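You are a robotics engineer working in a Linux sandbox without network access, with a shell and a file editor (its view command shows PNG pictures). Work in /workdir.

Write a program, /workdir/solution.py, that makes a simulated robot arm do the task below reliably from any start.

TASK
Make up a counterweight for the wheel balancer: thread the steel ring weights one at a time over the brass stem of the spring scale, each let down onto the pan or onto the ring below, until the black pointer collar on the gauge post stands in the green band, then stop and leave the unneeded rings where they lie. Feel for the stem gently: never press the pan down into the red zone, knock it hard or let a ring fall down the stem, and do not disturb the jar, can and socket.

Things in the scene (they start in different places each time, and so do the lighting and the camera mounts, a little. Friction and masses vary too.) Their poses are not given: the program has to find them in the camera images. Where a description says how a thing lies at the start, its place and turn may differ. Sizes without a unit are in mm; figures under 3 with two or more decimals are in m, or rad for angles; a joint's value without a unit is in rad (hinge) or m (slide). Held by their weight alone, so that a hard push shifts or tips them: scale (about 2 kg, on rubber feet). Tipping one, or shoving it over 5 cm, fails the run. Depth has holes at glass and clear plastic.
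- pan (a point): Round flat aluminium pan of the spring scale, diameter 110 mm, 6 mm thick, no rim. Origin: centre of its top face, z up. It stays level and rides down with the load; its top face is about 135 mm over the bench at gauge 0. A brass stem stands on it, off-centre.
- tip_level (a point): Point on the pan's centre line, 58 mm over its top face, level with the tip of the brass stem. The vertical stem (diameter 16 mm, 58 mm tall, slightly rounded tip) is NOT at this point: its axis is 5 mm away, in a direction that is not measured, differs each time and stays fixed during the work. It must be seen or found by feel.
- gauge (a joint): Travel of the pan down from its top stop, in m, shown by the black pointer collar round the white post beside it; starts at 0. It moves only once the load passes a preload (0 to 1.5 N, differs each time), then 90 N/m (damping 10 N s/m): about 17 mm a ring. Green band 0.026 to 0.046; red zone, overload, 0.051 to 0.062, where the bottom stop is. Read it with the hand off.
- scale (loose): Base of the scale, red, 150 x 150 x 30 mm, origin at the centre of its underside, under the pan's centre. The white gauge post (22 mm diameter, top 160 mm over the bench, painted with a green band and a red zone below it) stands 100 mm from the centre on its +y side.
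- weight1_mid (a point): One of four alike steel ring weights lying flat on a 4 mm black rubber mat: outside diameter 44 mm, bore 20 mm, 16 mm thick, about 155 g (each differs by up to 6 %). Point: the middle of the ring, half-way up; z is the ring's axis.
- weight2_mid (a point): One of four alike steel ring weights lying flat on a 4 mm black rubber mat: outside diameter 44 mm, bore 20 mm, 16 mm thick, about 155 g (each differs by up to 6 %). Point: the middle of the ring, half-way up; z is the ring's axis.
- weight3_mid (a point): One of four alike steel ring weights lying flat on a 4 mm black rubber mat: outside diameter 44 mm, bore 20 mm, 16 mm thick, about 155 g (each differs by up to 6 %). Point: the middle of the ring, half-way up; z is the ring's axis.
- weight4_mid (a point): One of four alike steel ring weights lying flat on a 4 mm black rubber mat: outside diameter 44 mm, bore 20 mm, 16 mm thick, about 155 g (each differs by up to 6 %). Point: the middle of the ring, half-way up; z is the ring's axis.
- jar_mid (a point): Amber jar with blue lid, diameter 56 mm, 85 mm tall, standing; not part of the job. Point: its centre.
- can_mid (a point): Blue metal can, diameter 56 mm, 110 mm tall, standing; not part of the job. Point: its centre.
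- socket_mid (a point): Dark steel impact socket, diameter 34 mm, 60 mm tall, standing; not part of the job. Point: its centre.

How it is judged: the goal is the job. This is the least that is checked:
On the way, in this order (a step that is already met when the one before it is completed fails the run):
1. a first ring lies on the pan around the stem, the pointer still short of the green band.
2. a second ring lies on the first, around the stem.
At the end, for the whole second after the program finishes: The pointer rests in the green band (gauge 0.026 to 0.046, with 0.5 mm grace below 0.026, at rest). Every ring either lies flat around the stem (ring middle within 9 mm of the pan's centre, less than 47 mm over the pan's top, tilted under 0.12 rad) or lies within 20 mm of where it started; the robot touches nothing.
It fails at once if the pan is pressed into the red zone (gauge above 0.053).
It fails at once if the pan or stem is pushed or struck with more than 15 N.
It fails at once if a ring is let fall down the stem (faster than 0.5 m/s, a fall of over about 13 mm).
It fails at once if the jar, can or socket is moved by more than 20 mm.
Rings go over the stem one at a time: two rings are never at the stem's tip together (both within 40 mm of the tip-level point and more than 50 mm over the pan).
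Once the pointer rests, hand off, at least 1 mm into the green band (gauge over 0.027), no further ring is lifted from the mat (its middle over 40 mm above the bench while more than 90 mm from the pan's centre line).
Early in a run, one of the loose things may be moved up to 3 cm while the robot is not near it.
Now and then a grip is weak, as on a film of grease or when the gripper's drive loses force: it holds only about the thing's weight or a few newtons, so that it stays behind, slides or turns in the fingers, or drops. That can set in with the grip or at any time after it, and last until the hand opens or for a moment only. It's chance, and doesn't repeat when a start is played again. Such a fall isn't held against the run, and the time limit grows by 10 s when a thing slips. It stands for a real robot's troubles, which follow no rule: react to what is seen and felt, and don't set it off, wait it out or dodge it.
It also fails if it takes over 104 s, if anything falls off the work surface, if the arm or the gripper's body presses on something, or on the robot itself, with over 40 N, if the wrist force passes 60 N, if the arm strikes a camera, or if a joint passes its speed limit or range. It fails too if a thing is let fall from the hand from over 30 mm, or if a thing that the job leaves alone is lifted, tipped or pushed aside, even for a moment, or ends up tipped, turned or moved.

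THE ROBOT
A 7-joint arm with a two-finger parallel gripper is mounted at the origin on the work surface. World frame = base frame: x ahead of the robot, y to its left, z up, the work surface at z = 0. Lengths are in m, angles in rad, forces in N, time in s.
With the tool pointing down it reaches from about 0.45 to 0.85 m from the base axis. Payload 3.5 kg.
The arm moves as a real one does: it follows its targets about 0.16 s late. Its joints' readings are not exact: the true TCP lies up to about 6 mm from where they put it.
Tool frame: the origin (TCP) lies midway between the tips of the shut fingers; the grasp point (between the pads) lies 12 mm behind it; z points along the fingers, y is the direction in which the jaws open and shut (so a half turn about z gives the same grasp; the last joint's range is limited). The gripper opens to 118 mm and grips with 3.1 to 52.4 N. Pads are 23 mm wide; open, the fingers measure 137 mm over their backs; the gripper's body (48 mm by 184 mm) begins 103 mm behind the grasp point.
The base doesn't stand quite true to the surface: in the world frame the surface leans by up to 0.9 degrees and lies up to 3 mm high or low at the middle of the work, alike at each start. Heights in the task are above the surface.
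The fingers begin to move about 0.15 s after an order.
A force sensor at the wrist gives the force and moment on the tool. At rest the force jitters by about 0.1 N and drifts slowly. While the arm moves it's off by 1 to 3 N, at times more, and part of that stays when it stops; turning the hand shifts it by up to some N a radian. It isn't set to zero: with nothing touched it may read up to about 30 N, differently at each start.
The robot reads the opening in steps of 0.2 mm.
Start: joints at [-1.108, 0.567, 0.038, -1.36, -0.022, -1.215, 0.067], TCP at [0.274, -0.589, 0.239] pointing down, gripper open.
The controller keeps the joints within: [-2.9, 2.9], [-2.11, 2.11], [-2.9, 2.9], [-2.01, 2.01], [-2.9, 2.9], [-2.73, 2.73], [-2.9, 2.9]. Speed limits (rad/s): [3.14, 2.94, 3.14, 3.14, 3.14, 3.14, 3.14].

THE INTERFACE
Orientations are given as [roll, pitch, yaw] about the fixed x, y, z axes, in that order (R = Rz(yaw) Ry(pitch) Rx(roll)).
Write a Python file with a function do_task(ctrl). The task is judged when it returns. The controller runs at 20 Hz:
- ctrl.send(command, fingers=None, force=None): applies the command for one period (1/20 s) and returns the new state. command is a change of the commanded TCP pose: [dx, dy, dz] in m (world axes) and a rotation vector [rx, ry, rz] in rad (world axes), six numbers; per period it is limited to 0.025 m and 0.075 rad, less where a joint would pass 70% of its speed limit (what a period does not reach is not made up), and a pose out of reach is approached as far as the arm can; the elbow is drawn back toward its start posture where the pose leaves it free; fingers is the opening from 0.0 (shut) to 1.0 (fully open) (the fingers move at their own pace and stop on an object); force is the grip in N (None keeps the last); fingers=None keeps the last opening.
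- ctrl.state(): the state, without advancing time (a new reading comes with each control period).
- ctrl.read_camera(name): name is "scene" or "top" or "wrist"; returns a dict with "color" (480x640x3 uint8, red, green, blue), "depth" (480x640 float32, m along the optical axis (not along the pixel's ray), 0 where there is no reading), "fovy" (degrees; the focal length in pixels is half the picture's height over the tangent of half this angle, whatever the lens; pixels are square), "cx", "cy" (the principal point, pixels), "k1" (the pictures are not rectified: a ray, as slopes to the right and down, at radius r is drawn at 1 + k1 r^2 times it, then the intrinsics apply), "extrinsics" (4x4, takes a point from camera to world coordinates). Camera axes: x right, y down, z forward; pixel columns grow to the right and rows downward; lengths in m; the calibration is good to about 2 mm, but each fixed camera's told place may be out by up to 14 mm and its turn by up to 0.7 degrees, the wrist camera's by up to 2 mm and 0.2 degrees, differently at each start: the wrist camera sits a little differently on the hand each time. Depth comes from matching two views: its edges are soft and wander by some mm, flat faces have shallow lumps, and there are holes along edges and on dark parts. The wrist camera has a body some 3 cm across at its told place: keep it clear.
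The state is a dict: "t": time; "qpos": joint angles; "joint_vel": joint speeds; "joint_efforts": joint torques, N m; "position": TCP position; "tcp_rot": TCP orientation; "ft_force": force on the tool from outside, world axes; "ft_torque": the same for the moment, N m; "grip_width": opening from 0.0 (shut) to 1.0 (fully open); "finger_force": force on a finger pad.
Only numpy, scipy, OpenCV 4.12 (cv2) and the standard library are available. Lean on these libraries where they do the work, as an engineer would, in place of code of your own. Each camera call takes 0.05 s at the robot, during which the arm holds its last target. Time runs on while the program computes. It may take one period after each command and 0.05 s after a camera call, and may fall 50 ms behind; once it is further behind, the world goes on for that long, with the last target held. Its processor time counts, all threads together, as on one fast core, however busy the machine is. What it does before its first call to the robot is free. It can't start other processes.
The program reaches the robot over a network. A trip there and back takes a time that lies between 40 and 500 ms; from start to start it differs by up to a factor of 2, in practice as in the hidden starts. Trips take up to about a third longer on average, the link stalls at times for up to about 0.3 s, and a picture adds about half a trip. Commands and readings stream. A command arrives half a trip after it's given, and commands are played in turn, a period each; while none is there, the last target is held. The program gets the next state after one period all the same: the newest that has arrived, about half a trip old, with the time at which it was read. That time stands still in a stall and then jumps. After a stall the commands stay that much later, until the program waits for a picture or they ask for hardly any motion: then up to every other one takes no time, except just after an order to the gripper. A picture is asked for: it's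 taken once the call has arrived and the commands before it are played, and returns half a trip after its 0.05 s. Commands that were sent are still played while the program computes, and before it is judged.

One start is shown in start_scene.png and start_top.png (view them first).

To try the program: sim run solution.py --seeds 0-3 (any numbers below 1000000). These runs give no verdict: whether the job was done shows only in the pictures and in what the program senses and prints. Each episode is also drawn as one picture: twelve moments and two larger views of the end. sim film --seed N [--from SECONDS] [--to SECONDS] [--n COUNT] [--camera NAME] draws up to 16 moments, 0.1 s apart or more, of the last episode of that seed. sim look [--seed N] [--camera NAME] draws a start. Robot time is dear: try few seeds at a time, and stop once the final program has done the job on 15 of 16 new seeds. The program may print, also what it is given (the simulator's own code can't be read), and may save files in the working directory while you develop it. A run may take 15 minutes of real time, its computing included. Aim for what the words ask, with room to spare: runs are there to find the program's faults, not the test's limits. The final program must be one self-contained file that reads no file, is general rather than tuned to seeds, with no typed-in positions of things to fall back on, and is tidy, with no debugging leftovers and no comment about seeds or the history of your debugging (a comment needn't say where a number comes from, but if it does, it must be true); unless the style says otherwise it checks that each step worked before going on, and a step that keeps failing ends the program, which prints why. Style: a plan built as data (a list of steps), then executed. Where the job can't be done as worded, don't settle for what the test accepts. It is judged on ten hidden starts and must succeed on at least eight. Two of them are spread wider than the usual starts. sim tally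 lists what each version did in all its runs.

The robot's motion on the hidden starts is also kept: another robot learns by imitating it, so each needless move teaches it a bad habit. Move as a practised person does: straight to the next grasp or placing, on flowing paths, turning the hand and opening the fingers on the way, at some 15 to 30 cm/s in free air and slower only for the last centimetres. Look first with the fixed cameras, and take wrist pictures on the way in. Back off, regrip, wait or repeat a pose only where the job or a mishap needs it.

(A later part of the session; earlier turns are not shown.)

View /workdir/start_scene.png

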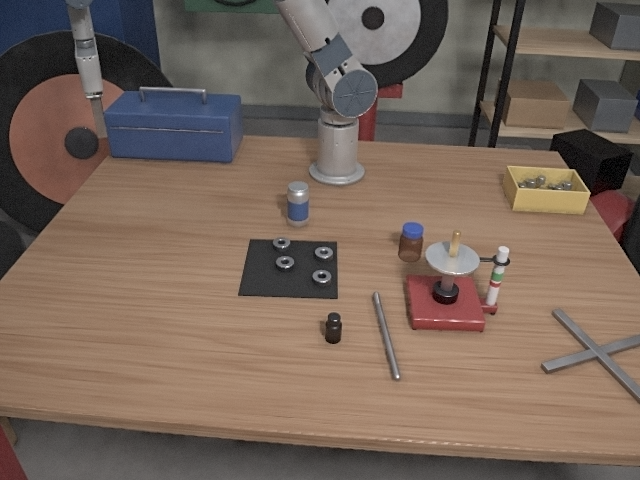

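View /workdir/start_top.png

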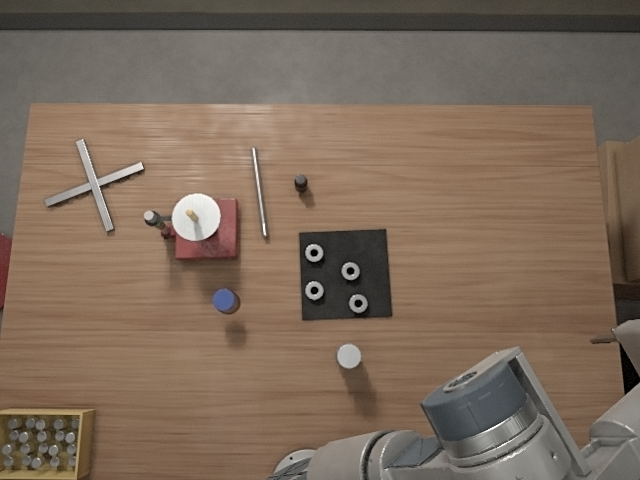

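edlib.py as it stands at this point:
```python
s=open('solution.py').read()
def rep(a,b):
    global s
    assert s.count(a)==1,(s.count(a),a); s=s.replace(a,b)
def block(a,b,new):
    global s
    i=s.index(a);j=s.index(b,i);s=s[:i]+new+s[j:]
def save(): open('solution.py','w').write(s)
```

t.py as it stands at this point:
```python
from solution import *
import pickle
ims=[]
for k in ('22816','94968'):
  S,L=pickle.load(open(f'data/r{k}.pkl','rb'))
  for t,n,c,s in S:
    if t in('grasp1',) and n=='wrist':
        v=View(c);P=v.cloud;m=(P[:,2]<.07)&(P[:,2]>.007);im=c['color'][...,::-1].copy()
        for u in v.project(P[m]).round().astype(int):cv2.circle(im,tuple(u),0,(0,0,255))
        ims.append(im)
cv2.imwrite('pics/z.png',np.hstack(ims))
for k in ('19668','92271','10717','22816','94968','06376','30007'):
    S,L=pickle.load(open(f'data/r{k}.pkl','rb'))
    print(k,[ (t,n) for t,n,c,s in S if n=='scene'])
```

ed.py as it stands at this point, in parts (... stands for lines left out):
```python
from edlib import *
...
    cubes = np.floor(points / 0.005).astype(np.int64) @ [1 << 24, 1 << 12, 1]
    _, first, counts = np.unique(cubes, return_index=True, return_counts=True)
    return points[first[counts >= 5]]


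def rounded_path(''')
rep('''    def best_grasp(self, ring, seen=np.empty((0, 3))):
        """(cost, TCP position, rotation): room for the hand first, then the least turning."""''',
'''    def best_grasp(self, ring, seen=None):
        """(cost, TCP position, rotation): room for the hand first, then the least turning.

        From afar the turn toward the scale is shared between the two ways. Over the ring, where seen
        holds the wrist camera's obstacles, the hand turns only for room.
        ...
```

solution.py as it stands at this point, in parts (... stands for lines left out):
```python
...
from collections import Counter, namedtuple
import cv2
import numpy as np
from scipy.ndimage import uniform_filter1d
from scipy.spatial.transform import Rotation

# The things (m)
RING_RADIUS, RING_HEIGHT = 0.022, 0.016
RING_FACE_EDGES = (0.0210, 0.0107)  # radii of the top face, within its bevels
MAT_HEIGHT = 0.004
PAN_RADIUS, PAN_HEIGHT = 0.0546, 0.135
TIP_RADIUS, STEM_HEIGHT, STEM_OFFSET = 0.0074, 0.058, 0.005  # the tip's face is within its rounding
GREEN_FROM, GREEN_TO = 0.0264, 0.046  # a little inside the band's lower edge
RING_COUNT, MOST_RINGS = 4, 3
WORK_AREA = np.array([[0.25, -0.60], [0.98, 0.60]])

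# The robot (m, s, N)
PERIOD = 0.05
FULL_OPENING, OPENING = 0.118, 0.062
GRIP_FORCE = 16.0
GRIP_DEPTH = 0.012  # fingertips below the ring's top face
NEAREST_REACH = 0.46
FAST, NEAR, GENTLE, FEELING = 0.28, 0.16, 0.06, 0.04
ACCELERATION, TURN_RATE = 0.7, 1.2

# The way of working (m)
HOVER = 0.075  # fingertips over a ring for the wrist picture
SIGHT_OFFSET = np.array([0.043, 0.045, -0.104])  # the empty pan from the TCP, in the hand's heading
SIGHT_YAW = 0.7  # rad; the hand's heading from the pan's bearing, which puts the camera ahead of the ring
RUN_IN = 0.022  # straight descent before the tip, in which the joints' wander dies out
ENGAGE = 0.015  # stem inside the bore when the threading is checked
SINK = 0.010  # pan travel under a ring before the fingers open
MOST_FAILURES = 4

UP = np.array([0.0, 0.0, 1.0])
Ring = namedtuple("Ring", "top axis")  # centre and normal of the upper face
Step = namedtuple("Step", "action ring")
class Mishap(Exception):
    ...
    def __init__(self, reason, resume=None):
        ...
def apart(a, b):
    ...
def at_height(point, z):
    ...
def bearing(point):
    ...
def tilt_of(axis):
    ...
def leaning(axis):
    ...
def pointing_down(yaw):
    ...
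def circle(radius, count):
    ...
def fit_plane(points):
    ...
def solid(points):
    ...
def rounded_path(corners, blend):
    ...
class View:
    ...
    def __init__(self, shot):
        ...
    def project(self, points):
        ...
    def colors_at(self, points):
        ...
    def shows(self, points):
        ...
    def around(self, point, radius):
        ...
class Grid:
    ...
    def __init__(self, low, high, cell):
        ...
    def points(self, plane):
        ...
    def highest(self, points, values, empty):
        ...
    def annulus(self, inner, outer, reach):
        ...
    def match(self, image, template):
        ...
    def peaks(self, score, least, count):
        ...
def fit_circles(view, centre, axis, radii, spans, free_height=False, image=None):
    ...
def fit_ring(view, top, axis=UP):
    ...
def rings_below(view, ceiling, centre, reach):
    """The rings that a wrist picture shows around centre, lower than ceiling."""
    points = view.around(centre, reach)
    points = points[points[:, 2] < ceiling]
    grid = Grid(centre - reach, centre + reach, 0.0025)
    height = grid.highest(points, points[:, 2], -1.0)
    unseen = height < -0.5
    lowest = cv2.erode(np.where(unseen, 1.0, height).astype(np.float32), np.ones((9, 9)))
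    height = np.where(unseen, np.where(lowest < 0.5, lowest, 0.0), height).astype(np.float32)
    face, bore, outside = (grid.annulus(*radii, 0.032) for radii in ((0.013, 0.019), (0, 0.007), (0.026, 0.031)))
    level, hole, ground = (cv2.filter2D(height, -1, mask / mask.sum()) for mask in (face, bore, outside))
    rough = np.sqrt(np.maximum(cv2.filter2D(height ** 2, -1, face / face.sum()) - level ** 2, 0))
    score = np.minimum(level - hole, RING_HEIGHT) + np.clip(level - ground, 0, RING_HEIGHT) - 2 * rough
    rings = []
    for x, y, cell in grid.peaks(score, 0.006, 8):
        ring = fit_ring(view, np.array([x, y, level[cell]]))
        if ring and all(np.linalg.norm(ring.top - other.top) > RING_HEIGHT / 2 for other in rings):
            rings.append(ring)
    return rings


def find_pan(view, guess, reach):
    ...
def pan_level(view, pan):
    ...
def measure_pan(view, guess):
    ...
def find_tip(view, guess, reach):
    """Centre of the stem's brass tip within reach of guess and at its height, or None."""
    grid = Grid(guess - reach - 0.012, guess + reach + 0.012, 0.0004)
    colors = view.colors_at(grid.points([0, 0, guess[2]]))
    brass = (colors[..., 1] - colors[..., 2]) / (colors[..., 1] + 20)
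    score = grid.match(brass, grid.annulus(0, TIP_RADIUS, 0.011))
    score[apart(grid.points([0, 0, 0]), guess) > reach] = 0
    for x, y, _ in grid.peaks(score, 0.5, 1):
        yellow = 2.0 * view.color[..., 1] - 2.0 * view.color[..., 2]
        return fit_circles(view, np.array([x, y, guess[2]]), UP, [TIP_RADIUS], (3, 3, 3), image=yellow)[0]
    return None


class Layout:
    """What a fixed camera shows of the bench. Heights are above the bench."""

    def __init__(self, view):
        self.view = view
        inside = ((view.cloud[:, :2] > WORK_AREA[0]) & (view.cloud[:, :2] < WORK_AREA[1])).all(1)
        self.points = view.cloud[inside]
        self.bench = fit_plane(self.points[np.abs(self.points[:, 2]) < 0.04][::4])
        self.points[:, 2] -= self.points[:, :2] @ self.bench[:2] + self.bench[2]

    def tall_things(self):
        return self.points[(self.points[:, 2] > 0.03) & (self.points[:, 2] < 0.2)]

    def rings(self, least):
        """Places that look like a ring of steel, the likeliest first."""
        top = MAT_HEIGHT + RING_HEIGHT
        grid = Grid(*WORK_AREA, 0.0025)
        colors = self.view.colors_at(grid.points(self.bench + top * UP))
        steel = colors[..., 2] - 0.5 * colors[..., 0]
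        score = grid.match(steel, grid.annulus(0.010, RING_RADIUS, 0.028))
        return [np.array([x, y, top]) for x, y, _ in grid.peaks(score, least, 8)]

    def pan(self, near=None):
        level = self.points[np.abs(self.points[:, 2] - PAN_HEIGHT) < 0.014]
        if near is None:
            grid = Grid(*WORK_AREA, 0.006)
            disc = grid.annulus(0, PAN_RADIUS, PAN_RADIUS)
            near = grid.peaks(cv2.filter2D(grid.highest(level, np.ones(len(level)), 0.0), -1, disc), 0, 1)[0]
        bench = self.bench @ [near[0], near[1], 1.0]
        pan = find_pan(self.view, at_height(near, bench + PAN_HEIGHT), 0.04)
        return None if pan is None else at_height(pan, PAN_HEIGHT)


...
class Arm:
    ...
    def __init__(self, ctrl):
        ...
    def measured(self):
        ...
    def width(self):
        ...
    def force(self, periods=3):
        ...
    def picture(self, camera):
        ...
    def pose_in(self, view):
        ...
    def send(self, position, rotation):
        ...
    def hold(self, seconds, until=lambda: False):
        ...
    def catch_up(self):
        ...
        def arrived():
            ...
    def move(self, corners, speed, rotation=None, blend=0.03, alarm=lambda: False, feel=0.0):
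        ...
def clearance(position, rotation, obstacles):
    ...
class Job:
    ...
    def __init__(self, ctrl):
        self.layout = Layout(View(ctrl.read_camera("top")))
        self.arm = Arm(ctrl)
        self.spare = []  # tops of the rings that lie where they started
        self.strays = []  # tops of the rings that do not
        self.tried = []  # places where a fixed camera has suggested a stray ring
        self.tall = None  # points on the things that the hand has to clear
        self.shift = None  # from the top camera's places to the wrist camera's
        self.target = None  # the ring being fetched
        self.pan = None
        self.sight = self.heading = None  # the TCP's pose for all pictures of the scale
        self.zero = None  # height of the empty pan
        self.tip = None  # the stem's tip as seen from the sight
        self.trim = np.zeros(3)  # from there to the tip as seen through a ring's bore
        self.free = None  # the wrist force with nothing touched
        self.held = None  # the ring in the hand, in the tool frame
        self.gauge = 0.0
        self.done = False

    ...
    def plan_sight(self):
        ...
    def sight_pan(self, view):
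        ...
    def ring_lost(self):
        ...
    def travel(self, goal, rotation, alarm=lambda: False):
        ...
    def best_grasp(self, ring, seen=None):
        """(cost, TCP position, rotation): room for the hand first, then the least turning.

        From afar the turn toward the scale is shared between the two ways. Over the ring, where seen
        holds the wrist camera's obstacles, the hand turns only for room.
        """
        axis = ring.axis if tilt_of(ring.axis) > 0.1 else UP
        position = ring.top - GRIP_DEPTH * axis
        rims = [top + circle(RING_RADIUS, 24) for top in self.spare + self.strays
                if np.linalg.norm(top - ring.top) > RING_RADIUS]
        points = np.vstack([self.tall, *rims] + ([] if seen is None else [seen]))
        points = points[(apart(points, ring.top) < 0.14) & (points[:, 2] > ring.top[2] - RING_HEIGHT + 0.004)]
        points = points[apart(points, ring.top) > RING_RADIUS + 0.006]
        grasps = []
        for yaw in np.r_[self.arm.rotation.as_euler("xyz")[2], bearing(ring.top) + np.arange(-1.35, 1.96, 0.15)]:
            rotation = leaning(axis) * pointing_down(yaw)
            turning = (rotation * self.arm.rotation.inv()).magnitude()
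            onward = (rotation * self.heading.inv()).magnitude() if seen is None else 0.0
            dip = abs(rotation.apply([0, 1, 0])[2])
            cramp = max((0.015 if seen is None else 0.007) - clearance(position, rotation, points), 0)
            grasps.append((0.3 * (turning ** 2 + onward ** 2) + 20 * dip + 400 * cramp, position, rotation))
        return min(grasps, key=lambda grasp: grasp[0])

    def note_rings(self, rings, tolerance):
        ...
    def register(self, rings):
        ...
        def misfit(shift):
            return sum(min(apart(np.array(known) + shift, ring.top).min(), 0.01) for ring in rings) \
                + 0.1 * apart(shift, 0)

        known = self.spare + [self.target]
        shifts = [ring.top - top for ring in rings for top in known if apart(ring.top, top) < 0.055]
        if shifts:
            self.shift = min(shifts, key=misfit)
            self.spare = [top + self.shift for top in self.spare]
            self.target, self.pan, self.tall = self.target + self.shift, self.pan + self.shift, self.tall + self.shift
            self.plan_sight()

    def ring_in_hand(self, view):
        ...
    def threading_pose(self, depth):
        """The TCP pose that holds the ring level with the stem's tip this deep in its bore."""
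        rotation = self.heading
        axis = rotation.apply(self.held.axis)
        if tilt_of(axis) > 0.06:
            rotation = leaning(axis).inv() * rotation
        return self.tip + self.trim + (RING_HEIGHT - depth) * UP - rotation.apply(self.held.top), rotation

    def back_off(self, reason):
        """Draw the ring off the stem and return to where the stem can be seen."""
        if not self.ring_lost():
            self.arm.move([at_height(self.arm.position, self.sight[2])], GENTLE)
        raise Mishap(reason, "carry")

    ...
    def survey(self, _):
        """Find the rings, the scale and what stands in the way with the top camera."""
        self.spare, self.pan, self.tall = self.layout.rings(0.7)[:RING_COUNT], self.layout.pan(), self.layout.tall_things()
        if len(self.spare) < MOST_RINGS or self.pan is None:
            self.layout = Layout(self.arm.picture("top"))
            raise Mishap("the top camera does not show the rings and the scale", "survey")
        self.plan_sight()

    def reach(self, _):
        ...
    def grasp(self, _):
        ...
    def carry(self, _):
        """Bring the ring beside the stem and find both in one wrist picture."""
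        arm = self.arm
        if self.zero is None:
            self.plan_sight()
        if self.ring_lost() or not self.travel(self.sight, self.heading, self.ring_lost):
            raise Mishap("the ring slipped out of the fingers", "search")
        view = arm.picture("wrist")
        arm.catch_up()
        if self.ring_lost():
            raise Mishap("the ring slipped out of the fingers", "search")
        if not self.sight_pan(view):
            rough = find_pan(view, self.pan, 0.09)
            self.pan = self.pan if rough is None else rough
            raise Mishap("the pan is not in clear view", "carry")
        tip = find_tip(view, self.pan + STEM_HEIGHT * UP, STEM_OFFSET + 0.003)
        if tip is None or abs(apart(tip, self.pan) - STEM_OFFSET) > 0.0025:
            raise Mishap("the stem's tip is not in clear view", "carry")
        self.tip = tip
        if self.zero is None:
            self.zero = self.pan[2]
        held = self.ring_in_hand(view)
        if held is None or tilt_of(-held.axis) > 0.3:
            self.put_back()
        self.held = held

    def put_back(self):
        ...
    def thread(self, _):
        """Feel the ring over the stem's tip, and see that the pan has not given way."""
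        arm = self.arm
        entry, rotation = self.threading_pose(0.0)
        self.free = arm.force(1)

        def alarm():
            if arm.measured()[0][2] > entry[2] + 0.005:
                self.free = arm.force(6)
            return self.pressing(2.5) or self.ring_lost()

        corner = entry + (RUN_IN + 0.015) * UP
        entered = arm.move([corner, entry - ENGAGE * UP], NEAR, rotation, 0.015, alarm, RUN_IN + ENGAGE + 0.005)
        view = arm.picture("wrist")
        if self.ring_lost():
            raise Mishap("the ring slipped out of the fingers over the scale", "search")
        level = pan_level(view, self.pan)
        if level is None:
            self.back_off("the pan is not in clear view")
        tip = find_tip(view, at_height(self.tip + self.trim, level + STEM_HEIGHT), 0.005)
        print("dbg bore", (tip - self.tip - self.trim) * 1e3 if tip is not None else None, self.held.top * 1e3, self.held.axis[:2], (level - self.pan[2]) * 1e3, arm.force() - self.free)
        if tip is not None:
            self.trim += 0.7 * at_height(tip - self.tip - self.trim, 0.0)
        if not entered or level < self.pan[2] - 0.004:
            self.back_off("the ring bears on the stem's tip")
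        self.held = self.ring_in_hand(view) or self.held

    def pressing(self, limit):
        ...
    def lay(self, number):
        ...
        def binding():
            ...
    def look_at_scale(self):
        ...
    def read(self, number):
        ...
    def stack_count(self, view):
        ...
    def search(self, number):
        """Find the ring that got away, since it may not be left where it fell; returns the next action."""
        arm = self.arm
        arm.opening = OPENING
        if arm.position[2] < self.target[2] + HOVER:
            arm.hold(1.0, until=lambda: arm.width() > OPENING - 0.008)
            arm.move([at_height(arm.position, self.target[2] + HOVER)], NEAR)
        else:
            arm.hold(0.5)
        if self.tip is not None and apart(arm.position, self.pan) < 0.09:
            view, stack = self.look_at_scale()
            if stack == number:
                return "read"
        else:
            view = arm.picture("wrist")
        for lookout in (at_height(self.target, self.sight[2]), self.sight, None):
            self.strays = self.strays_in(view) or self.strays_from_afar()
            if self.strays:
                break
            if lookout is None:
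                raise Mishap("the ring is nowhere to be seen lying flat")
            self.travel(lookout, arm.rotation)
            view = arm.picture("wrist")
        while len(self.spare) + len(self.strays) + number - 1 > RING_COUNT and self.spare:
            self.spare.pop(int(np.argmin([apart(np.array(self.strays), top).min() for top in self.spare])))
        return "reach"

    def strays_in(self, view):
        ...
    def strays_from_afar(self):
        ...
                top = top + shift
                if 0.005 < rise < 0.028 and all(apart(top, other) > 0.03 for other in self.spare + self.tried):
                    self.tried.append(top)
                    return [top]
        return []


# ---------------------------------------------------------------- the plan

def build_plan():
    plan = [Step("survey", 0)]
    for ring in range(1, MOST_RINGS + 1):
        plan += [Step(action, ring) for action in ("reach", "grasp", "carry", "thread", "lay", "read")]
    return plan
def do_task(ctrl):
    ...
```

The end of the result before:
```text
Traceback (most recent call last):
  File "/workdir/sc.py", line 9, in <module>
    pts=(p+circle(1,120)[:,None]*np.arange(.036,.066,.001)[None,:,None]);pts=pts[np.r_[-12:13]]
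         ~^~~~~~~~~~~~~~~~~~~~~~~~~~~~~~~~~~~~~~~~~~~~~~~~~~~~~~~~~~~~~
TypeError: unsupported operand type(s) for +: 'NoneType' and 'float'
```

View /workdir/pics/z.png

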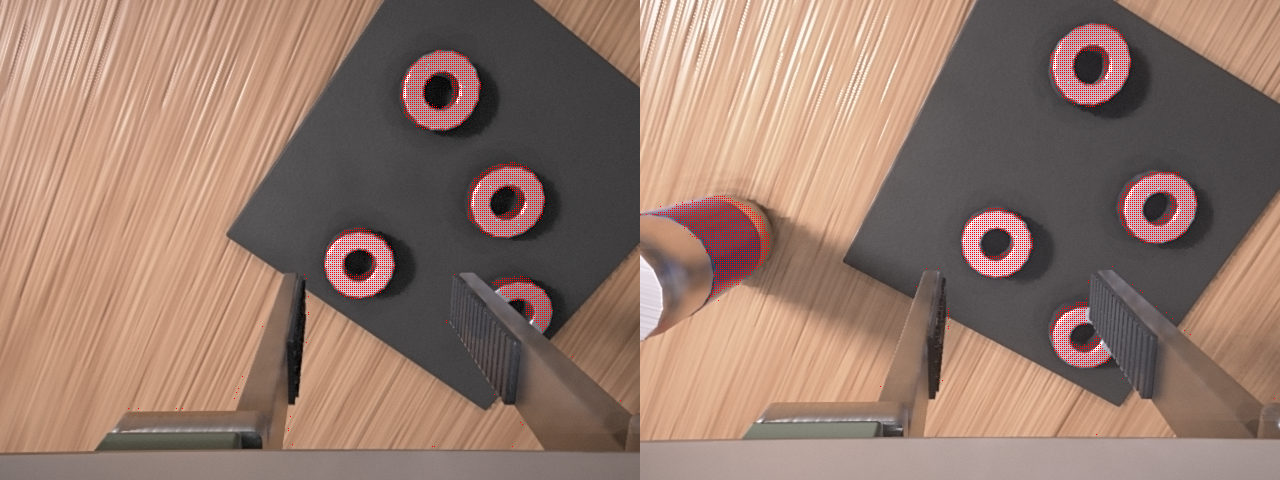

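```bash
cd /workdir; cat > sc.py <<'E'
from solution import *
import pickle,sys
np.set_printoptions(precision=2,suppress=True,linewidth=200)
ims=[]
for seed,k,g in ((0,'19668',39.7),(2,'10717',39.7),(3,'22816',39.2),(4,'94968',28.4),(5,'06376',39.8),(6,'30007',39.5)):
    v0=View(pickle.load(open(f'data/s{seed}.pkl','rb'))['scene']);S,L=pickle.load(open(f'data/r{k}.pkl','rb'));v1=View(S[-2][2])
    p=Layout(View(S[0][2])).pan();c=v0.colors_at(v0.cloud[None,:30000])
    P=v0.cloud[(apart(v0.cloud,p)<.15)&(v0.cloud[:,2]>.06)&(v0.cloud[:,2]<.13)];c=v0.colors_at(P[None])[0];G=P[(c[:,1]>c[:,0]*1.15)&(c[:,1]>c[:,2]*1.1)];g0=np.median(G,0)
    zz=np.arange(-.03,.075,.0001);side=np.cross(UP,v0.eye-g0);side/=np.linalg.norm(side)
    line=g0+zz[None,:,None]*UP+np.linspace(-.003,.003,5)[:,None,None]*side
    out=[]
    for v in(v0,v1):
        b=v.colors_at(line).mean(0)[:,1];m=(zz>-.02)&(zz<.055);i=np.where(m)[0][uniform_filter1d(b,40)[m].argmin()]
        thr=b[i]+.5*(min(b[i-90:i].max(),b[i:i+90].max())-b[i]);w=np.maximum(thr-b,0)*(abs(zz-zz[i])<.008);out.append(w@zz/w.sum())
    print(seed,g,'scene collar travel',round((out[0]-out[1])*1e3,1))
    u=v0.project(g0).astype(int);ims.append(np.vstack([cv2.resize(v.color[u[1]-45:u[1]+35,u[0]-70:u[0]+15,::-1],None,fx=3.5,fy=3.5,interpolation=cv2.INTER_CUBIC) for v in(v0,v1)]))
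cv2.imwrite('pics/z.png',np.hstack(ims))
E
python3 sc.py
```

View /workdir/pics/z.png

```text
0 39.7 scene collar travel 37.5
2 39.7 scene collar travel 36.6
3 39.2 scene collar travel 56.4
4 28.4 scene collar travel 43.1
5 39.8 scene collar travel 20.2
6 39.5 scene collar travel 56.5
```

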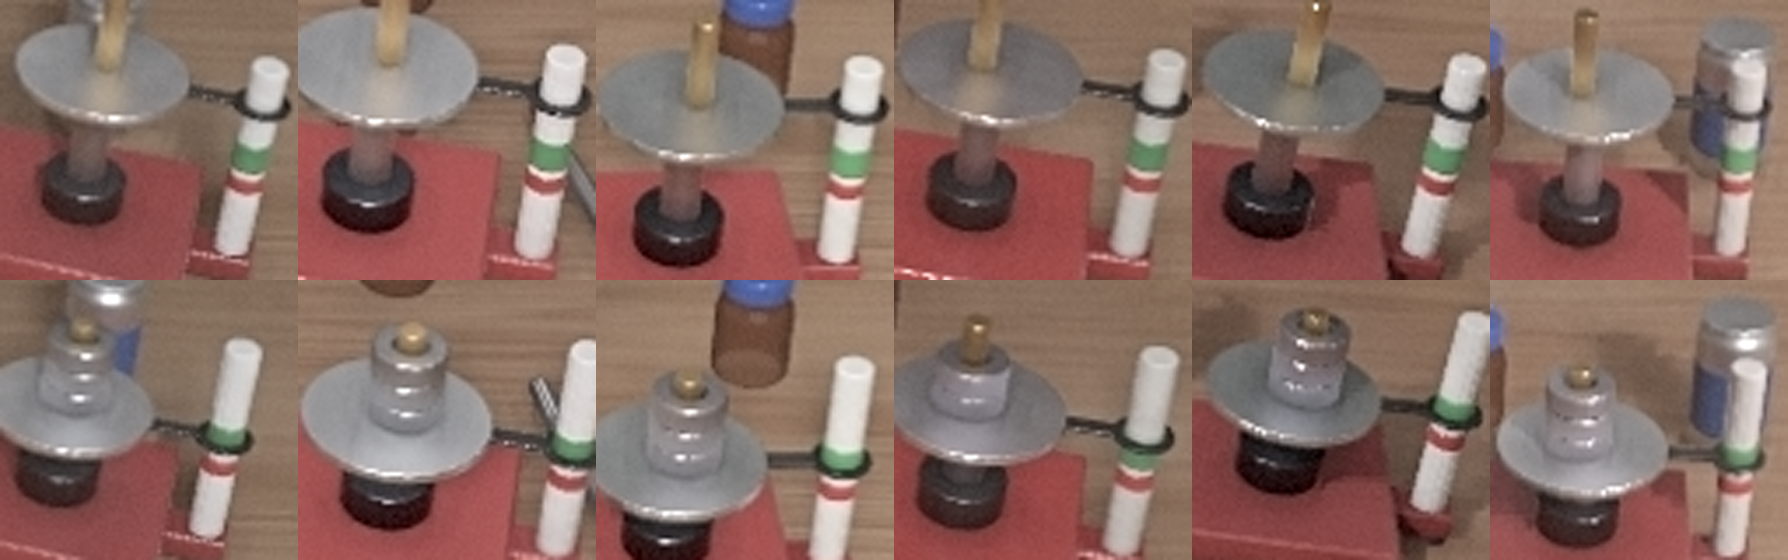

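```bash
cd /workdir; cat > sc.py <<'E'
from solution import *
import pickle,sys
np.set_printoptions(precision=1,suppress=True,linewidth=200)
for seed,k,g in ((0,'19668',39.7),(1,'92271',35.6),(2,'10717',39.7),(3,'22816',39.2),(4,'94968',28.4),(5,'06376',39.8),(6,'30007',39.5)):
    v0=View(pickle.load(open(f'data/s{seed}.pkl','rb'))['scene']);S,L=pickle.load(open(f'data/r{k}.pkl','rb'));v1=View(S[-2][2])
    p=Layout(View(S[0][2])).pan();t2=[(Layout(View(c)).pan(p),s['t']) for t,n,c,s in S if n=='top' and t=='grasp1'][0]
    W=[measure_pan(View(c),at_height(t2[0],.128)) for t,n,c,s in S if t[:4] in('carr','read')]
    out=[]
    for v in(v0,v1):
        u=v.project(p+[0,.1,-.04]).astype(int);x0,y0=u-[40,45];f=v.color[y0:y0+90,x0:x0+80].astype(float)
        yy,xx=np.nonzero((f[...,1]>f[...,0]*1.2)&(f[...,1]>f[...,2]*1.1)&(f[...,1]>50));uv=np.array([xx.mean()+x0,yy.mean()+y0])
        d=(uv-v.centre)/v.focal;d=d/(1+v.k1*d@d);r=v.axes@np.r_[d,1];g0=v.eye+r*(0.093+Layout(v).bench@[*p[:2],1]-v.eye[2])/r[2]
        zz=np.arange(-.06,.09,.0001);side=np.cross(UP,v.eye-g0);side/=np.linalg.norm(side)
        C=v.colors_at(g0+zz[None,:,None]*UP+np.linspace(-.003,.003,5)[:,None,None]*side).mean(0);b=C[:,0]
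        red=np.maximum(C[:,0]-C[:,1]-25,0)*(zz>-.04)*(zz<0);zr=red@zz/red.sum()
        b=C[:,1];m=(zz>zr+.008)&(zz<.05);i=np.where(m)[0][uniform_filter1d(b,40)[m].argmin()]
        thr=b[i]+.5*(min(b[i-70:i].max(),b[i:i+70].max())-b[i]);w=np.maximum(thr-b,0)*(abs(zz-zz[i])<.006);out.append(w@zz/w.sum()-zr)
    print(seed,'wrist',g,'scene %.1f'%((out[0]-out[1])*1e3),'moved by t=%.1f:'%t2[1],(t2[0]-p)[:2]*1e3,'later drift',np.ptp(np.array(W)[:,:2],axis=0)*1e3)
E
python3 sc.py
```

```text
0 wrist 39.7 scene 39.3 moved by t=6.5: [  2.8 -17. ] later drift [0.4 0.3]
1 wrist 35.6 scene 37.9 moved by t=5.9: [23.1 -9.8] later drift [0.4 0.3]
2 wrist 39.7 scene 39.6 moved by t=6.3: [14.7 10.2] later drift [0.4 0.7]
3 wrist 39.2 scene 39.9 moved by t=6.5: [21.  -8.2] later drift [0.4 0.2]
4 wrist 28.4 scene 29.0 moved by t=6.6: [17.6 -9.2] later drift [0.2 0.2]
5 wrist 39.8 scene 40.0 moved by t=5.7: [-25.8  11.8] later drift [0.4 0.2]
6 wrist 39.5 scene 40.2 moved by t=6.8: [23.4 -2.5] later drift [0.4 0.3]
```

```bash
cd /workdir; cat > inj.py <<'E'
_done={}
def _hook(r,f,force):
    st=r.c.state();z=st['position'][2];y=st['position'][1];t=st['t']
    for tag,cond in FAULTS:
        if r.tag==tag and tag not in _done and cond(y,z): _done[tag]=t;print('inject',tag,round(t,1),st['position'])
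        if tag in _done and t-_done[tag]<.3: return 48/118,force
    return f,force
HOOK=_hook
E
cat > injA.py <<'E'
FAULTS=[('carry1',lambda y,z:z>.17),('carry2',lambda y,z:True),('thread3',lambda y,z:z<.19)]
_th=Job.thread;_n=[0]
def _thread(self,n):
    if n==2 and _n[0]==0: _n[0]=1;self.tip=self.tip+[.003,-.0025,0];print('inject offset')
    return _th(self,n)
Job.thread=_thread
E
cat solution.py harness.py inj.py injA.py > dev.py; sim run dev.py --seeds 7-9 | tee out.txt
```

```text
seed 7: ran (58.82 s, 0.17 s of it while the program computed)
  peaks (forces smoothed over 0.04 s; joint_speed as a share of its limit): {'wrist_N': 13.3, 'joint_speed': 0.19}
  printed:
    inject carry1 6.0 [ 0.5844 -0.2024  0.1784]
    carry (ring 1): the ring slipped out of the fingers
    dbg afar top [ 0.585  -0.3425  0.02  ] 0.01320831956145603
    dbg afar top [ 0.6225 -0.095   0.02  ] 0.006687986460345798
    dbg bore [-0.1123 -0.1905 -0.6633] [  0.0604  -0.1962 -11.1473] [0.0107 0.0042] -0.6633404393099895 [0.4484 0.1265 0.0036]
    dbg lay [ 0.5969 -0.3973  1.6376]
    ring 1 lies on the scale, gauge 5.1 mm
    inject carry2 23.4 [ 0.5043 -0.2518  0.0065]
    carry (ring 2): the ring slipped out of the fingers
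    inject offset
    dbg bore [ -2.963    2.144  -11.4383] [ -0.161   -0.1075 -11.0903] [0.0062 0.0082] -11.43834972805656 [ 0.4369 -0.2736  1.0758]
    thread (ring 2): the ring bears on the stem's tip
    dbg bore [  1.5933  -1.4648 -11.9808] [ -0.1327  -0.1027 -11.105 ] [0.0034 0.0013] -11.980845070489313 [-0.6414  0.3202  0.7913]
    thread (ring 2): the ring bears on the stem's tip
    dbg bore [ 0.9644  0.2414 -3.7391] [ -0.1736  -0.1528 -11.0698] [0.0055 0.0021] -3.7390920110874775 [ 0.4909 -1.3182  1.7725]
    dbg lay [-0.501   0.0943  0.7725]
    ring 2 lies on the scale, gauge 21.8 mm
    inject thread3 53.7 [0.542  0.2748 0.1892]
    thread (ring 3): the ring slipped out of the fingers over the scale
    ring 3 lies on the scale, gauge 38.9 mm
    done: the pointer stands in the green band
    survey0@0.4 reach1@0.4 grasp1@3.0 carry1@4.8 search1@6.9 reach1@8.0 grasp1@9.4 carry1@11.2 thread1@14.0 lay1@16.2 read1@17.8 reach2@19.1 grasp2@21.6 carry2@23.4 search2@24.2 reach2@25.0 grasp2@25.8 carry2@27.5 thread2@30.7 carry2@34.1 thread2@35.0 carry2@38.5 thread2@39.5 lay2@41.6 read2@42.9 reach3@44.4 grasp3@47.2 carry3@49.0 thread3@52.4 search3@54.6 read3@56.4
    rec 87053
seed 8: ran (55.96 s, 0.17 s of it while the program computed)
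  peaks (forces smoothed over 0.04 s; joint_speed as a share of its limit): {'wrist_N': 6.61, 'joint_speed': 0.2}
  printed:
    inject carry1 6.0 [ 0.5188 -0.1889  0.1747]
    carry (ring 1): the ring slipped out of the fingers
    dbg bore [-0.5925 -0.1552 -0.5822] [ 0.4973 -0.2994 -8.5424] [ 0.0076 -0.0041] -0.5821754775234556 [ 0.1645  0.3197 -0.0306]
    dbg lay [-0.3581 -0.4852  0.854 ]
    ring 1 lies on the scale, gauge 1.6 mm
    inject carry2 22.4 [ 0.5997 -0.2258  0.0063]
    carry (ring 2): the ring slipped out of the fingers
    inject offset
    dbg bore [ -3.1944   1.8159 -12.6637] [  0.054   -0.3827 -11.1548] [0.0075 0.0047] -12.663747021905397 [-0.5296 -0.0143  1.504 ]
    thread (ring 2): the ring bears on the stem's tip
    dbg bore [ 1.8374 -1.1296 -6.6946] [ -0.0337  -0.2959 -11.204 ] [0.0054 0.0084] -6.694590785772212 [-0.3933 -0.1111  1.7071]
    thread (ring 2): the ring bears on the stem's tip
    dbg bore [ 0.7775 -0.6763 -1.2285] [ -0.0416  -0.3053 -11.1329] [0.0025 0.0019] -1.2285485402016572 [ 0.1154 -0.2156  0.2453]
    dbg lay [ 0.5153  0.646  -0.2501]
    ring 2 lies on the scale, gauge 17.4 mm
    inject thread3 51.2 [0.5564 0.224  0.1897]
    thread (ring 3): the ring slipped out of the fingers over the scale
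    ring 3 lies on the scale, gauge 35.2 mm
    done: the pointer stands in the green band
    survey0@0.4 reach1@0.4 grasp1@2.9 carry1@4.8 search1@6.8 reach1@7.6 grasp1@9.1 carry1@10.8 thread1@13.3 lay1@15.5 read1@17.1 reach2@18.5 grasp2@20.8 carry2@22.4 search2@23.2 reach2@23.9 grasp2@24.6 carry2@26.3 thread2@29.2 carry2@32.6 thread2@33.5 carry2@36.9 thread2@37.8 lay2@40.1 read2@41.4 reach3@42.7 grasp3@45.2 carry3@46.8 thread3@49.8 search3@52.0 read3@53.8
    rec 28202
seed 9: ran (55.82 s, 0.23 s of it while the program computed)
  peaks (forces smoothed over 0.04 s; joint_speed as a share of its limit): {'wrist_N': 13.39, 'joint_speed': 0.2}
  printed:
    inject carry1 5.8 [ 0.5214 -0.1533  0.1796]
    carry (ring 1): the ring slipped out of the fingers
    grasp (ring 1): no ring lies where one was expected
    dbg afar top [ 0.6    -0.2925  0.02  ] 0.013398129300833088
    dbg afar top [ 0.6175 -0.215   0.02  ] 0.015830336569455532
    dbg bore [-0.2917  0.4377 -0.8387] [  0.5222   1.1998 -11.2461] [-0.004   0.0035] -0.8387200718029675 [ 0.2974 -0.1207 -0.0202]
    dbg lay [0.9098 0.5729 0.9582]
    ring 1 lies on the scale, gauge 3.2 mm
    inject carry2 26.2 [ 0.5862 -0.2933  0.0064]
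    carry (ring 2): the ring slipped out of the fingers
    inject offset
    dbg bore [ -2.9178   1.0774 -12.497 ] [ -0.9721   1.23   -11.598 ] [0.0013 0.0011] -12.497042919980188 [-0.383  -0.301   0.7544]
    thread (ring 2): the ring bears on the stem's tip
    dbg bore [ 1.635  -0.5054 -3.0949] [ -0.9579   1.2309 -11.654 ] [-0.     -0.0014] -3.094902867386118 [ 0.4655 -0.7912  0.4486]
    dbg lay [-0.0942 -0.4209  0.2481]
    ring 2 lies on the scale, gauge 19.7 mm
    inject thread3 51.2 [0.4919 0.2295 0.1886]
    thread (ring 3): the ring slipped out of the fingers over the scale
    ring 3 lies on the scale, gauge 37.1 mm
    done: the pointer stands in the green band
    survey0@0.3 reach1@0.3 grasp1@3.0 carry1@4.7 search1@6.7 reach1@7.4 grasp1@8.6 search1@8.8 reach1@9.8 grasp1@12.4 carry1@14.1 thread1@17.0 lay1@19.1 read1@20.6 reach2@22.0 grasp2@24.5 carry2@26.2 search2@27.0 reach2@27.7 grasp2@29.2 carry2@30.8 thread2@33.8 carry2@37.1 thread2@38.1 lay2@40.2 read2@41.5 reach3@42.7 grasp3@45.3 carry3@46.9 thread3@49.9 search3@52.0 read3@53.7
    rec 11858
seed 7 drawn, picture: /workdir/pics/film_24_7.png
seed 8 drawn, picture: /workdir/pics/film_24_8.png
seed 9 drawn, picture: /workdir/pics/film_24_9.png
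3 run
```

```bash
cd /workdir; cat > sv.py <<'E'
from solution import *
import pickle,sys
ims=[]
for k in sys.argv[2:]:
    S,L=pickle.load(open(f'data/r{k}.pkl','rb'))
    for t,n,c,s in S:
        if t in sys.argv[1].split(',') and not(n=='top' and t[:5]=='grasp'):
            v=View(c);im=c['color'][...,::-1].copy()
            if n=='wrist':
                for r in rings_below(v,s['position'][2]-.02,v.eye,.32):
                    for u in v.project(r.top+leaning(r.axis).apply(circle(.024,30))).round().astype(int):cv2.circle(im,tuple(u),2,(0,0,255),-1)
            cv2.putText(im,f"{k} {t} {s['t']:.1f}",(5,25),0,.8,(0,255,0),2);ims.append(cv2.resize(im,(480,360),interpolation=cv2.INTER_AREA))
ims+=[ims[0]*0]*(-len(ims)%4)
cv2.imwrite('pics/z.png',np.vstack([np.hstack(ims[i:i+4]) for i in range(0,len(ims),4)]))
E
python3 sv.py grasp1,search1 87053 28202 11858
```

View /workdir/pics/z.png

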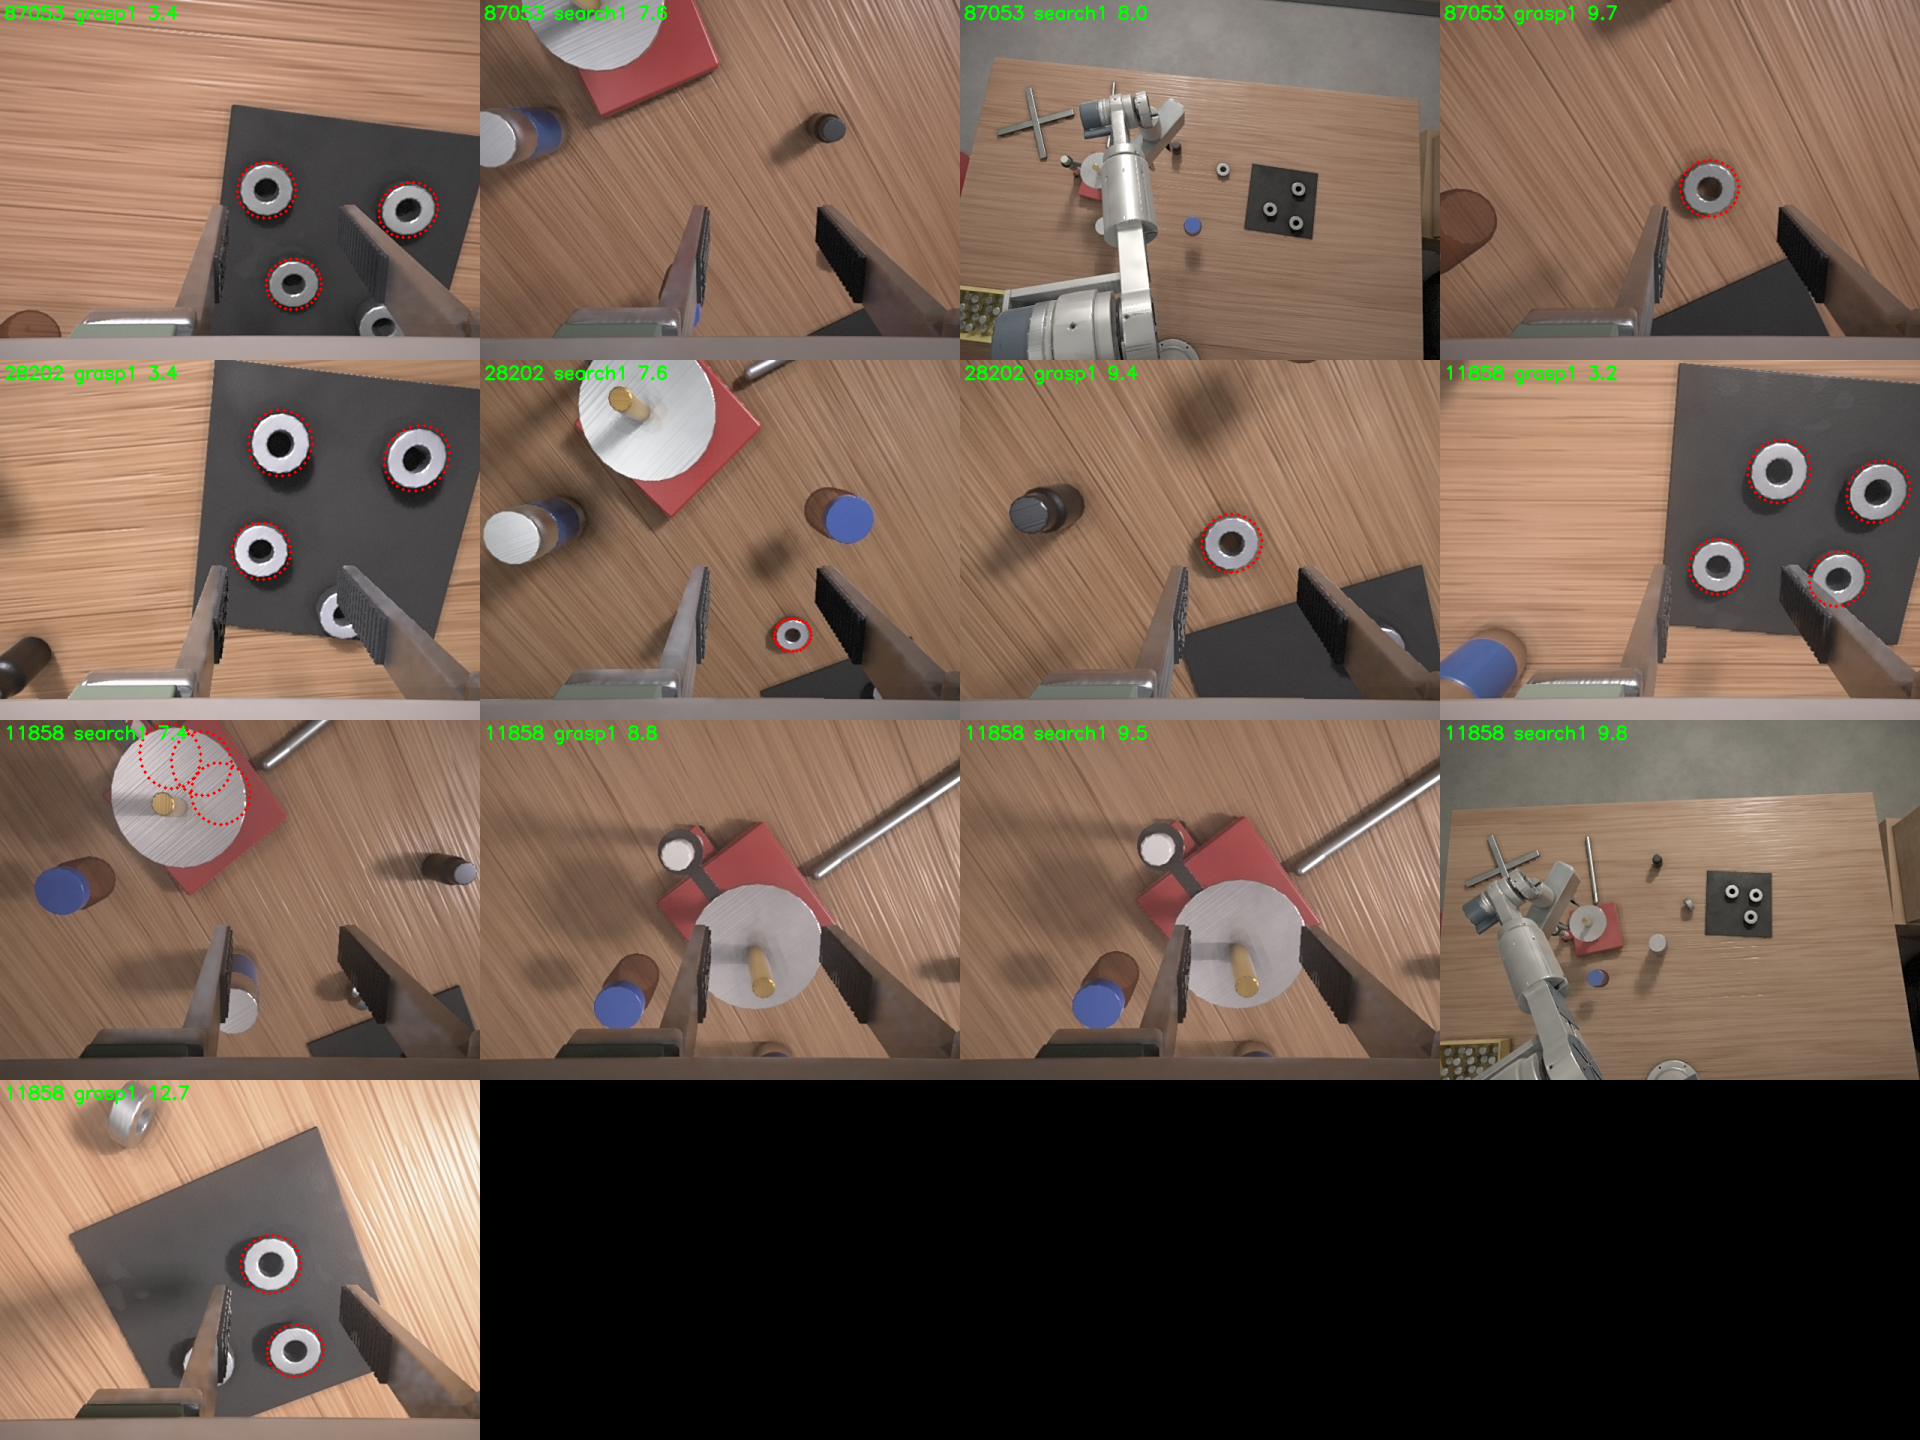

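```bash
cd /workdir; cat > ed.py <<'E'
from edlib import *
rep("GREEN_FROM, GREEN_TO = 0.0264, 0.046  # a little inside the band's lower edge","GREEN_FROM, GREEN_TO = 0.0263, 0.046  # the band, less the reading's error at its start")
rep("""        if ring and all(np.linalg.norm(ring.top - other.top) > RING_HEIGHT / 2 for other in rings):
            rings.append(ring)
    return rings
""",'''        if ring and stands_out(view, ring) and all(apart(ring.top, other.top) > 0.01 for other in rings):
            rings.append(ring)
    return rings


def stands_out(view, ring):
    """Whether the depth drops away both in the bore of a ring and round it."""
    local = leaning(ring.axis).inv().apply(view.around(ring.top, 0.035) - ring.top)
    radius = np.hypot(*local[np.abs(local[:, 2]) < 0.003, :2].T)
    bore, face, outside = (np.sum((radius >= inner) & (radius < outer)) / (outer ** 2 - inner ** 2)
                           for inner, outer in ((0.0, 0.007), (0.013, 0.019), (0.027, 0.032)))
    return bore < 0.3 * face and outside < 0.4 * face


def ring_on_edge(view, ceiling, bench):
    """A ring that stands on its rim: its highest point and its level axis. None if there is none."""
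    points = view.cloud[(view.cloud[:, 2] > bench + 0.027) & (view.cloud[:, 2] < ceiling)]
    grid = Grid(view.eye - 0.35, view.eye + 0.35, 0.003)
    height = grid.highest(points, points[:, 2] - bench, 0.0)
    count, labels = cv2.connectedComponents(cv2.dilate((height > 0).astype(np.uint8), np.ones((3, 3))))
    for label in range(1, count):
        cells = (labels == label) & (height > 0)
        if cells.sum() < 35 or not 0.034 < height[cells].max() < 0.053:
            continue
        places = grid.low + np.argwhere(cells) * grid.cell
        spread, directions = np.linalg.eigh(np.cov(places.T))
        if 0.008 < np.sqrt(spread[1]) < 0.016 and spread[0] < 0.5 * spread[1]:
            return Ring(at_height(places.mean(0), bench + height[cells].max()), np.r_[directions[:, 0], 0.0])
    return None
''')
rep("    def rings(self, least):\n        \"\"\"Places that look like a ring of steel, the likeliest first.\"\"\"","    def rings(self):\n        \"\"\"The tops of the rings on the mat.\"\"\"")
rep("grid.peaks(score, least, 8)]","grid.peaks(score, 0.7, RING_COUNT)]")
rep("self.layout.rings(0.7)[:RING_COUNT]","self.layout.rings()")
rep("    def pan(self, near=None):",'''    def new_since(self, earlier):
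        """Places of low things that an earlier picture did not show, the plainest first."""
        grid = Grid(*WORK_AREA, 0.007)
        now, then = (grid.highest(layout.points, layout.points[:, 2], np.nan_to_num(-1.0))
                     for layout in (self, earlier))
        open_ground = cv2.dilate(np.maximum(now, then), np.ones((5, 5))) < 0.055
        rise = np.where(open_ground & (now > -0.5) & (then > -0.5), np.minimum(now - then, 0.02), 0.0)
        return [np.array([x, y, RING_HEIGHT]) for x, y, _ in grid.peaks(cv2.blur(rise, (5, 5)), 0.005, 6)]

    def pan(self, near=None):'''.replace("np.nan_to_num(-1.0)","-1.0"))
rep('"""What a fixed camera shows','"""What the top camera shows')
rep("        self.tried = []  # places where a fixed camera has suggested a stray ring\n","")
rep("        self.tall = None  # points on the things that the hand has to clear\n","        self.tall = None  # points on the things that the hand has to clear\n        self.scale = None  # the same for the scale, from under the pan's centre\n")
rep("""        self.tip = None  # the stem's tip as seen from the sight
        self.trim = np.zeros(3)  # from there to the tip as seen through a ring's bore
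""","""        self.tip = None  # the stem's tip
        self.close_tip = None  # the same as last seen through a ring's bore
""")
rep("self.tip + self.trim + (RING","self.tip + (RING")
rep("""        self.tip = tip
""","""        self.tip = tip
        self.trust_close_tip()
""")
rep("    def back_off(",'''    def trust_close_tip(self):
        if self.close_tip is not None and apart(self.close_tip, self.tip) < 0.005:
            self.tip = self.tip + 0.7 * at_height(self.close_tip - self.tip, 0.0)

    def back_off(''')
block("        tip = find_tip(view, at_height(self.tip + self.trim","        if not entered or",'''        self.close_tip = find_tip(view, at_height(self.tip, level + STEM_HEIGHT), 0.005)
        print("dbg bore", (self.close_tip - self.tip) * 1e3 if self.close_tip is not None else None, self.held.top * 1e3, self.held.axis[:2])
''')
rep("        self.held = self.ring_in_hand(view) or self.held\n","        self.held = self.ring_in_hand(view) or self.held\n        self.trust_close_tip()\n")
block("        self.spare, self.pan, self.tall =","        if len(self.spare) <","        self.spare, self.pan = self.layout.rings(), self.layout.pan()\n")
rep('''"survey")
        self.plan_sight()
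''','''"survey")
        tall = self.layout.tall_things()
        on_scale = apart(tall, self.pan) < 0.118
        self.tall, self.scale = tall[~on_scale], tall[on_scale] - at_height(self.pan, 0.0)
        self.plan_sight()
''')
block("        rims = [top + circle","        grasps = []",'''        points = self.obstacles(ring.top, seen)
''')
rep("    def best_grasp(",'''    def obstacles(self, top, seen=None):
        """Points on the things that stand round the ring whose top this is."""
        tall = np.vstack([self.tall, self.scale + at_height(self.pan, 0.0)])
        rims = [other + circle(RING_RADIUS, 24) for other in self.spare + self.strays
                if np.linalg.norm(other - top) > RING_RADIUS]
        points = np.vstack([tall[tall[:, 2] > min(top[2] + 0.005, PAN_HEIGHT + 0.02)], *rims]
                           + ([] if seen is None else [seen]))
        distance = apart(points, top)
        return points[(distance > RING_RADIUS + 0.005) & (distance < 0.14)]

    def best_grasp(''')
block("        for lookout in (at_height","# ---------------------------------------------------------------- the plan",'''        visited, lookouts = [], [self.target, self.sight]
        while True:
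            ceiling = arm.pose_in(view)[0][2] - 0.02
            self.strays = [ring.top for ring in self.note_rings(rings_below(view, ceiling, view.eye, 0.32), 0.018)]
            if self.strays:
                break
            standing = ring_on_edge(view, ceiling, self.shift[2])
            if standing:
                self.tip_over(standing)
                raise Mishap("the ring stood on its rim and has been tipped over", "search")
            hints = [place + self.shift for place in Layout(arm.picture("top")).new_since(self.layout)]
            hints = [place for place in hints if apart(place, self.pan) > 0.14 and apart(place, 0) < 0.88
                     and all(apart(place, other) > 0.03 for other in self.spare + visited)]
            print("dbg hints", hints)
            if hints and len(visited) < 3:
                visited.append(hints[0])
                self.travel(at_height(hints[0], LOOKOUT), pointing_down(bearing(hints[0])))
            elif lookouts:
                self.travel(at_height(lookouts.pop(0), self.sight[2]), self.heading)
            else:
                raise Mishap("the ring is nowhere to be seen")
            view = arm.picture("wrist")
        while self.spare and len(self.spare) + len(self.strays) + number - 1 > RING_COUNT:
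            self.spare.pop(int(np.argmin([apart(np.array(self.strays), top).min() for top in self.spare])))
        return "reach"

    def tip_over(self, ring):
        """Push a standing ring over with the shut fingers, toward the side with more room."""
        arm = self.arm
        points = self.obstacles(at_height(ring.top, RING_HEIGHT))
        push = max((ring.axis, -ring.axis), key=lambda way: apart(points, ring.top + 0.03 * way).min(initial=1.0))
        yaw = arm.rotation.as_euler("xyz")[2]
        rotation = pointing_down(yaw + (bearing(push) - yaw + np.pi / 4) % (np.pi / 2) - np.pi / 4)
        start = ring.top - 0.032 * push - 0.010 * UP
        arm.opening = 0.0
        self.travel(start + 0.03 * UP, rotation)
        arm.catch_up()
        self.free = arm.force(1)
        arm.move([start, start + 0.036 * push], GENTLE, blend=0.01,
                 alarm=lambda: np.linalg.norm(arm.force() - self.free) > 8)
        arm.move([at_height(arm.position, self.shift[2] + RING_HEIGHT + HOVER)], NEAR)


''')
rep("SIGHT_OFFSET = np","LOOKOUT = 0.15  # fingertips over the bench when looking for a stray ring\nSIGHT_OFFSET = np")
save()
E
python3 ed.py; cat > t.py <<'E'
from solution import *
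import pickle,time
np.set_printoptions(precision=3,suppress=True,linewidth=200)
for k in ('87053','28202','11858','22816'):
    S,L=pickle.load(open(f'data/r{k}.pkl','rb'));L0=Layout(View(S[0][2]))
    for t,n,c,s in S:
        t0=time.process_time()
        if t[:5] in('grasp','searc') and n=='wrist':
            v=View(c);z=s['position'][2]-.02;print(k,t,len(rings_below(v,z,v.eye,.32)),ring_on_edge(v,z,-.003),round(time.process_time()-t0,3))
        if n=='top' and t:print(k,t,'TOP',np.array(Layout(View(c)).new_since(L0))[...,:2].ravel(),'pan',L0.pan())
E
python3 t.py
```

```text
87053 grasp1 3 None 0.166
87053 grasp1 TOP [ 0.488  0.338  0.572  0.198  0.481  0.219  0.46   0.268  0.698 -0.334  0.544  0.205] pan [0.56  0.282 0.135]
87053 search1 0 None 0.16
87053 search1 TOP [ 0.621 -0.096  0.467  0.303  0.481  0.331  0.425 -0.418  0.32   0.226] pan [0.56  0.282 0.135]
87053 grasp1 1 None 0.104
87053 grasp1 TOP [ 0.481  0.324  0.586  0.198  0.32   0.219  0.614  0.597  0.796 -0.026] pan [0.56  0.282 0.135]
87053 grasp2 3 None 0.145
87053 search2 2 None 0.129
87053 grasp2 2 None 0.13
87053 grasp3 2 None 0.1
87053 search3 1 None 0.112
87053 end TOP [ 0.271  0.45   0.39  -0.432  0.642 -0.285  0.32   0.289] pan [0.56  0.282 0.135]
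28202 grasp1 3 None 0.113
28202 grasp1 TOP [ 0.642  0.156  0.488 -0.054  0.782 -0.362  0.712 -0.453  0.593 -0.32   0.362  0.121] pan [0.551 0.208 0.135]
28202 search1 1 None 0.184
28202 grasp1 1 None 0.087
28202 grasp1 TOP [ 0.642  0.156  0.649  0.184  0.698  0.52   0.649  0.261  0.474  0.03   0.663 -0.096] pan [0.551 0.208 0.135]
28202 grasp2 2 None 0.097
28202 search2 3 None 0.114
28202 grasp2 2 None 0.105
28202 grasp3 2 None 0.105
28202 search3 0 None 0.107
28202 end TOP [0.712 0.506 0.859 0.016 0.887 0.443 0.656 0.177 0.859 0.429 0.81  0.247] pan [0.551 0.208 0.135]
11858 grasp1 4 None 0.142
11858 grasp1 TOP [0.446 0.282 0.278 0.086 0.53  0.394 0.418 0.191 0.474 0.492 0.929 0.548] pan [0.522 0.217 0.135]
11858 search1 0 None 0.19
11858 grasp1 0 None 0.217
11858 search1 0 None 0.224
11858 search1 TOP [ 0.586 -0.068  0.747  0.387  0.719  0.534  0.698  0.408  0.257  0.464  0.446  0.177] pan [0.522 0.217 0.135]
11858 grasp1 2 Ring(top=array([ 0.566, -0.07 ,  0.042]), axis=array([ 0.597, -0.802,  0.   ])) 0.15
11858 grasp1 TOP [ 0.446  0.289  0.614 -0.075  0.509  0.394  0.257 -0.061  0.649  0.079  0.754 -0.327] pan [0.522 0.217 0.135]
11858 grasp2 2 None 0.151
11858 search2 2 None 0.145
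11858 grasp2 2 None 0.146
11858 grasp3 1 None 0.081
11858 search3 1 Ring(top=array([0.448, 0.166, 0.039]), axis=array([-0.42 , -0.908,  0.   ])) 0.138
11858 end TOP [ 0.579 -0.068  0.607 -0.061  0.621  0.345  0.6   -0.089  0.719  0.548  0.747  0.485] pan [0.522 0.217 0.135]
22816 grasp1 3 None 0.13
22816 grasp1 TOP [ 0.698  0.044  0.733  0.135  0.691 -0.348  0.712  0.072  0.551 -0.313  0.348  0.058] pan [0.619 0.121 0.135]
22816 grasp2 3 None 0.112
22816 grasp3 1 None 0.08
22816 end TOP [ 0.712  0.058  0.922  0.079  0.754 -0.446  0.789  0.261  0.789  0.002] pan [0.619 0.121 0.135]
```

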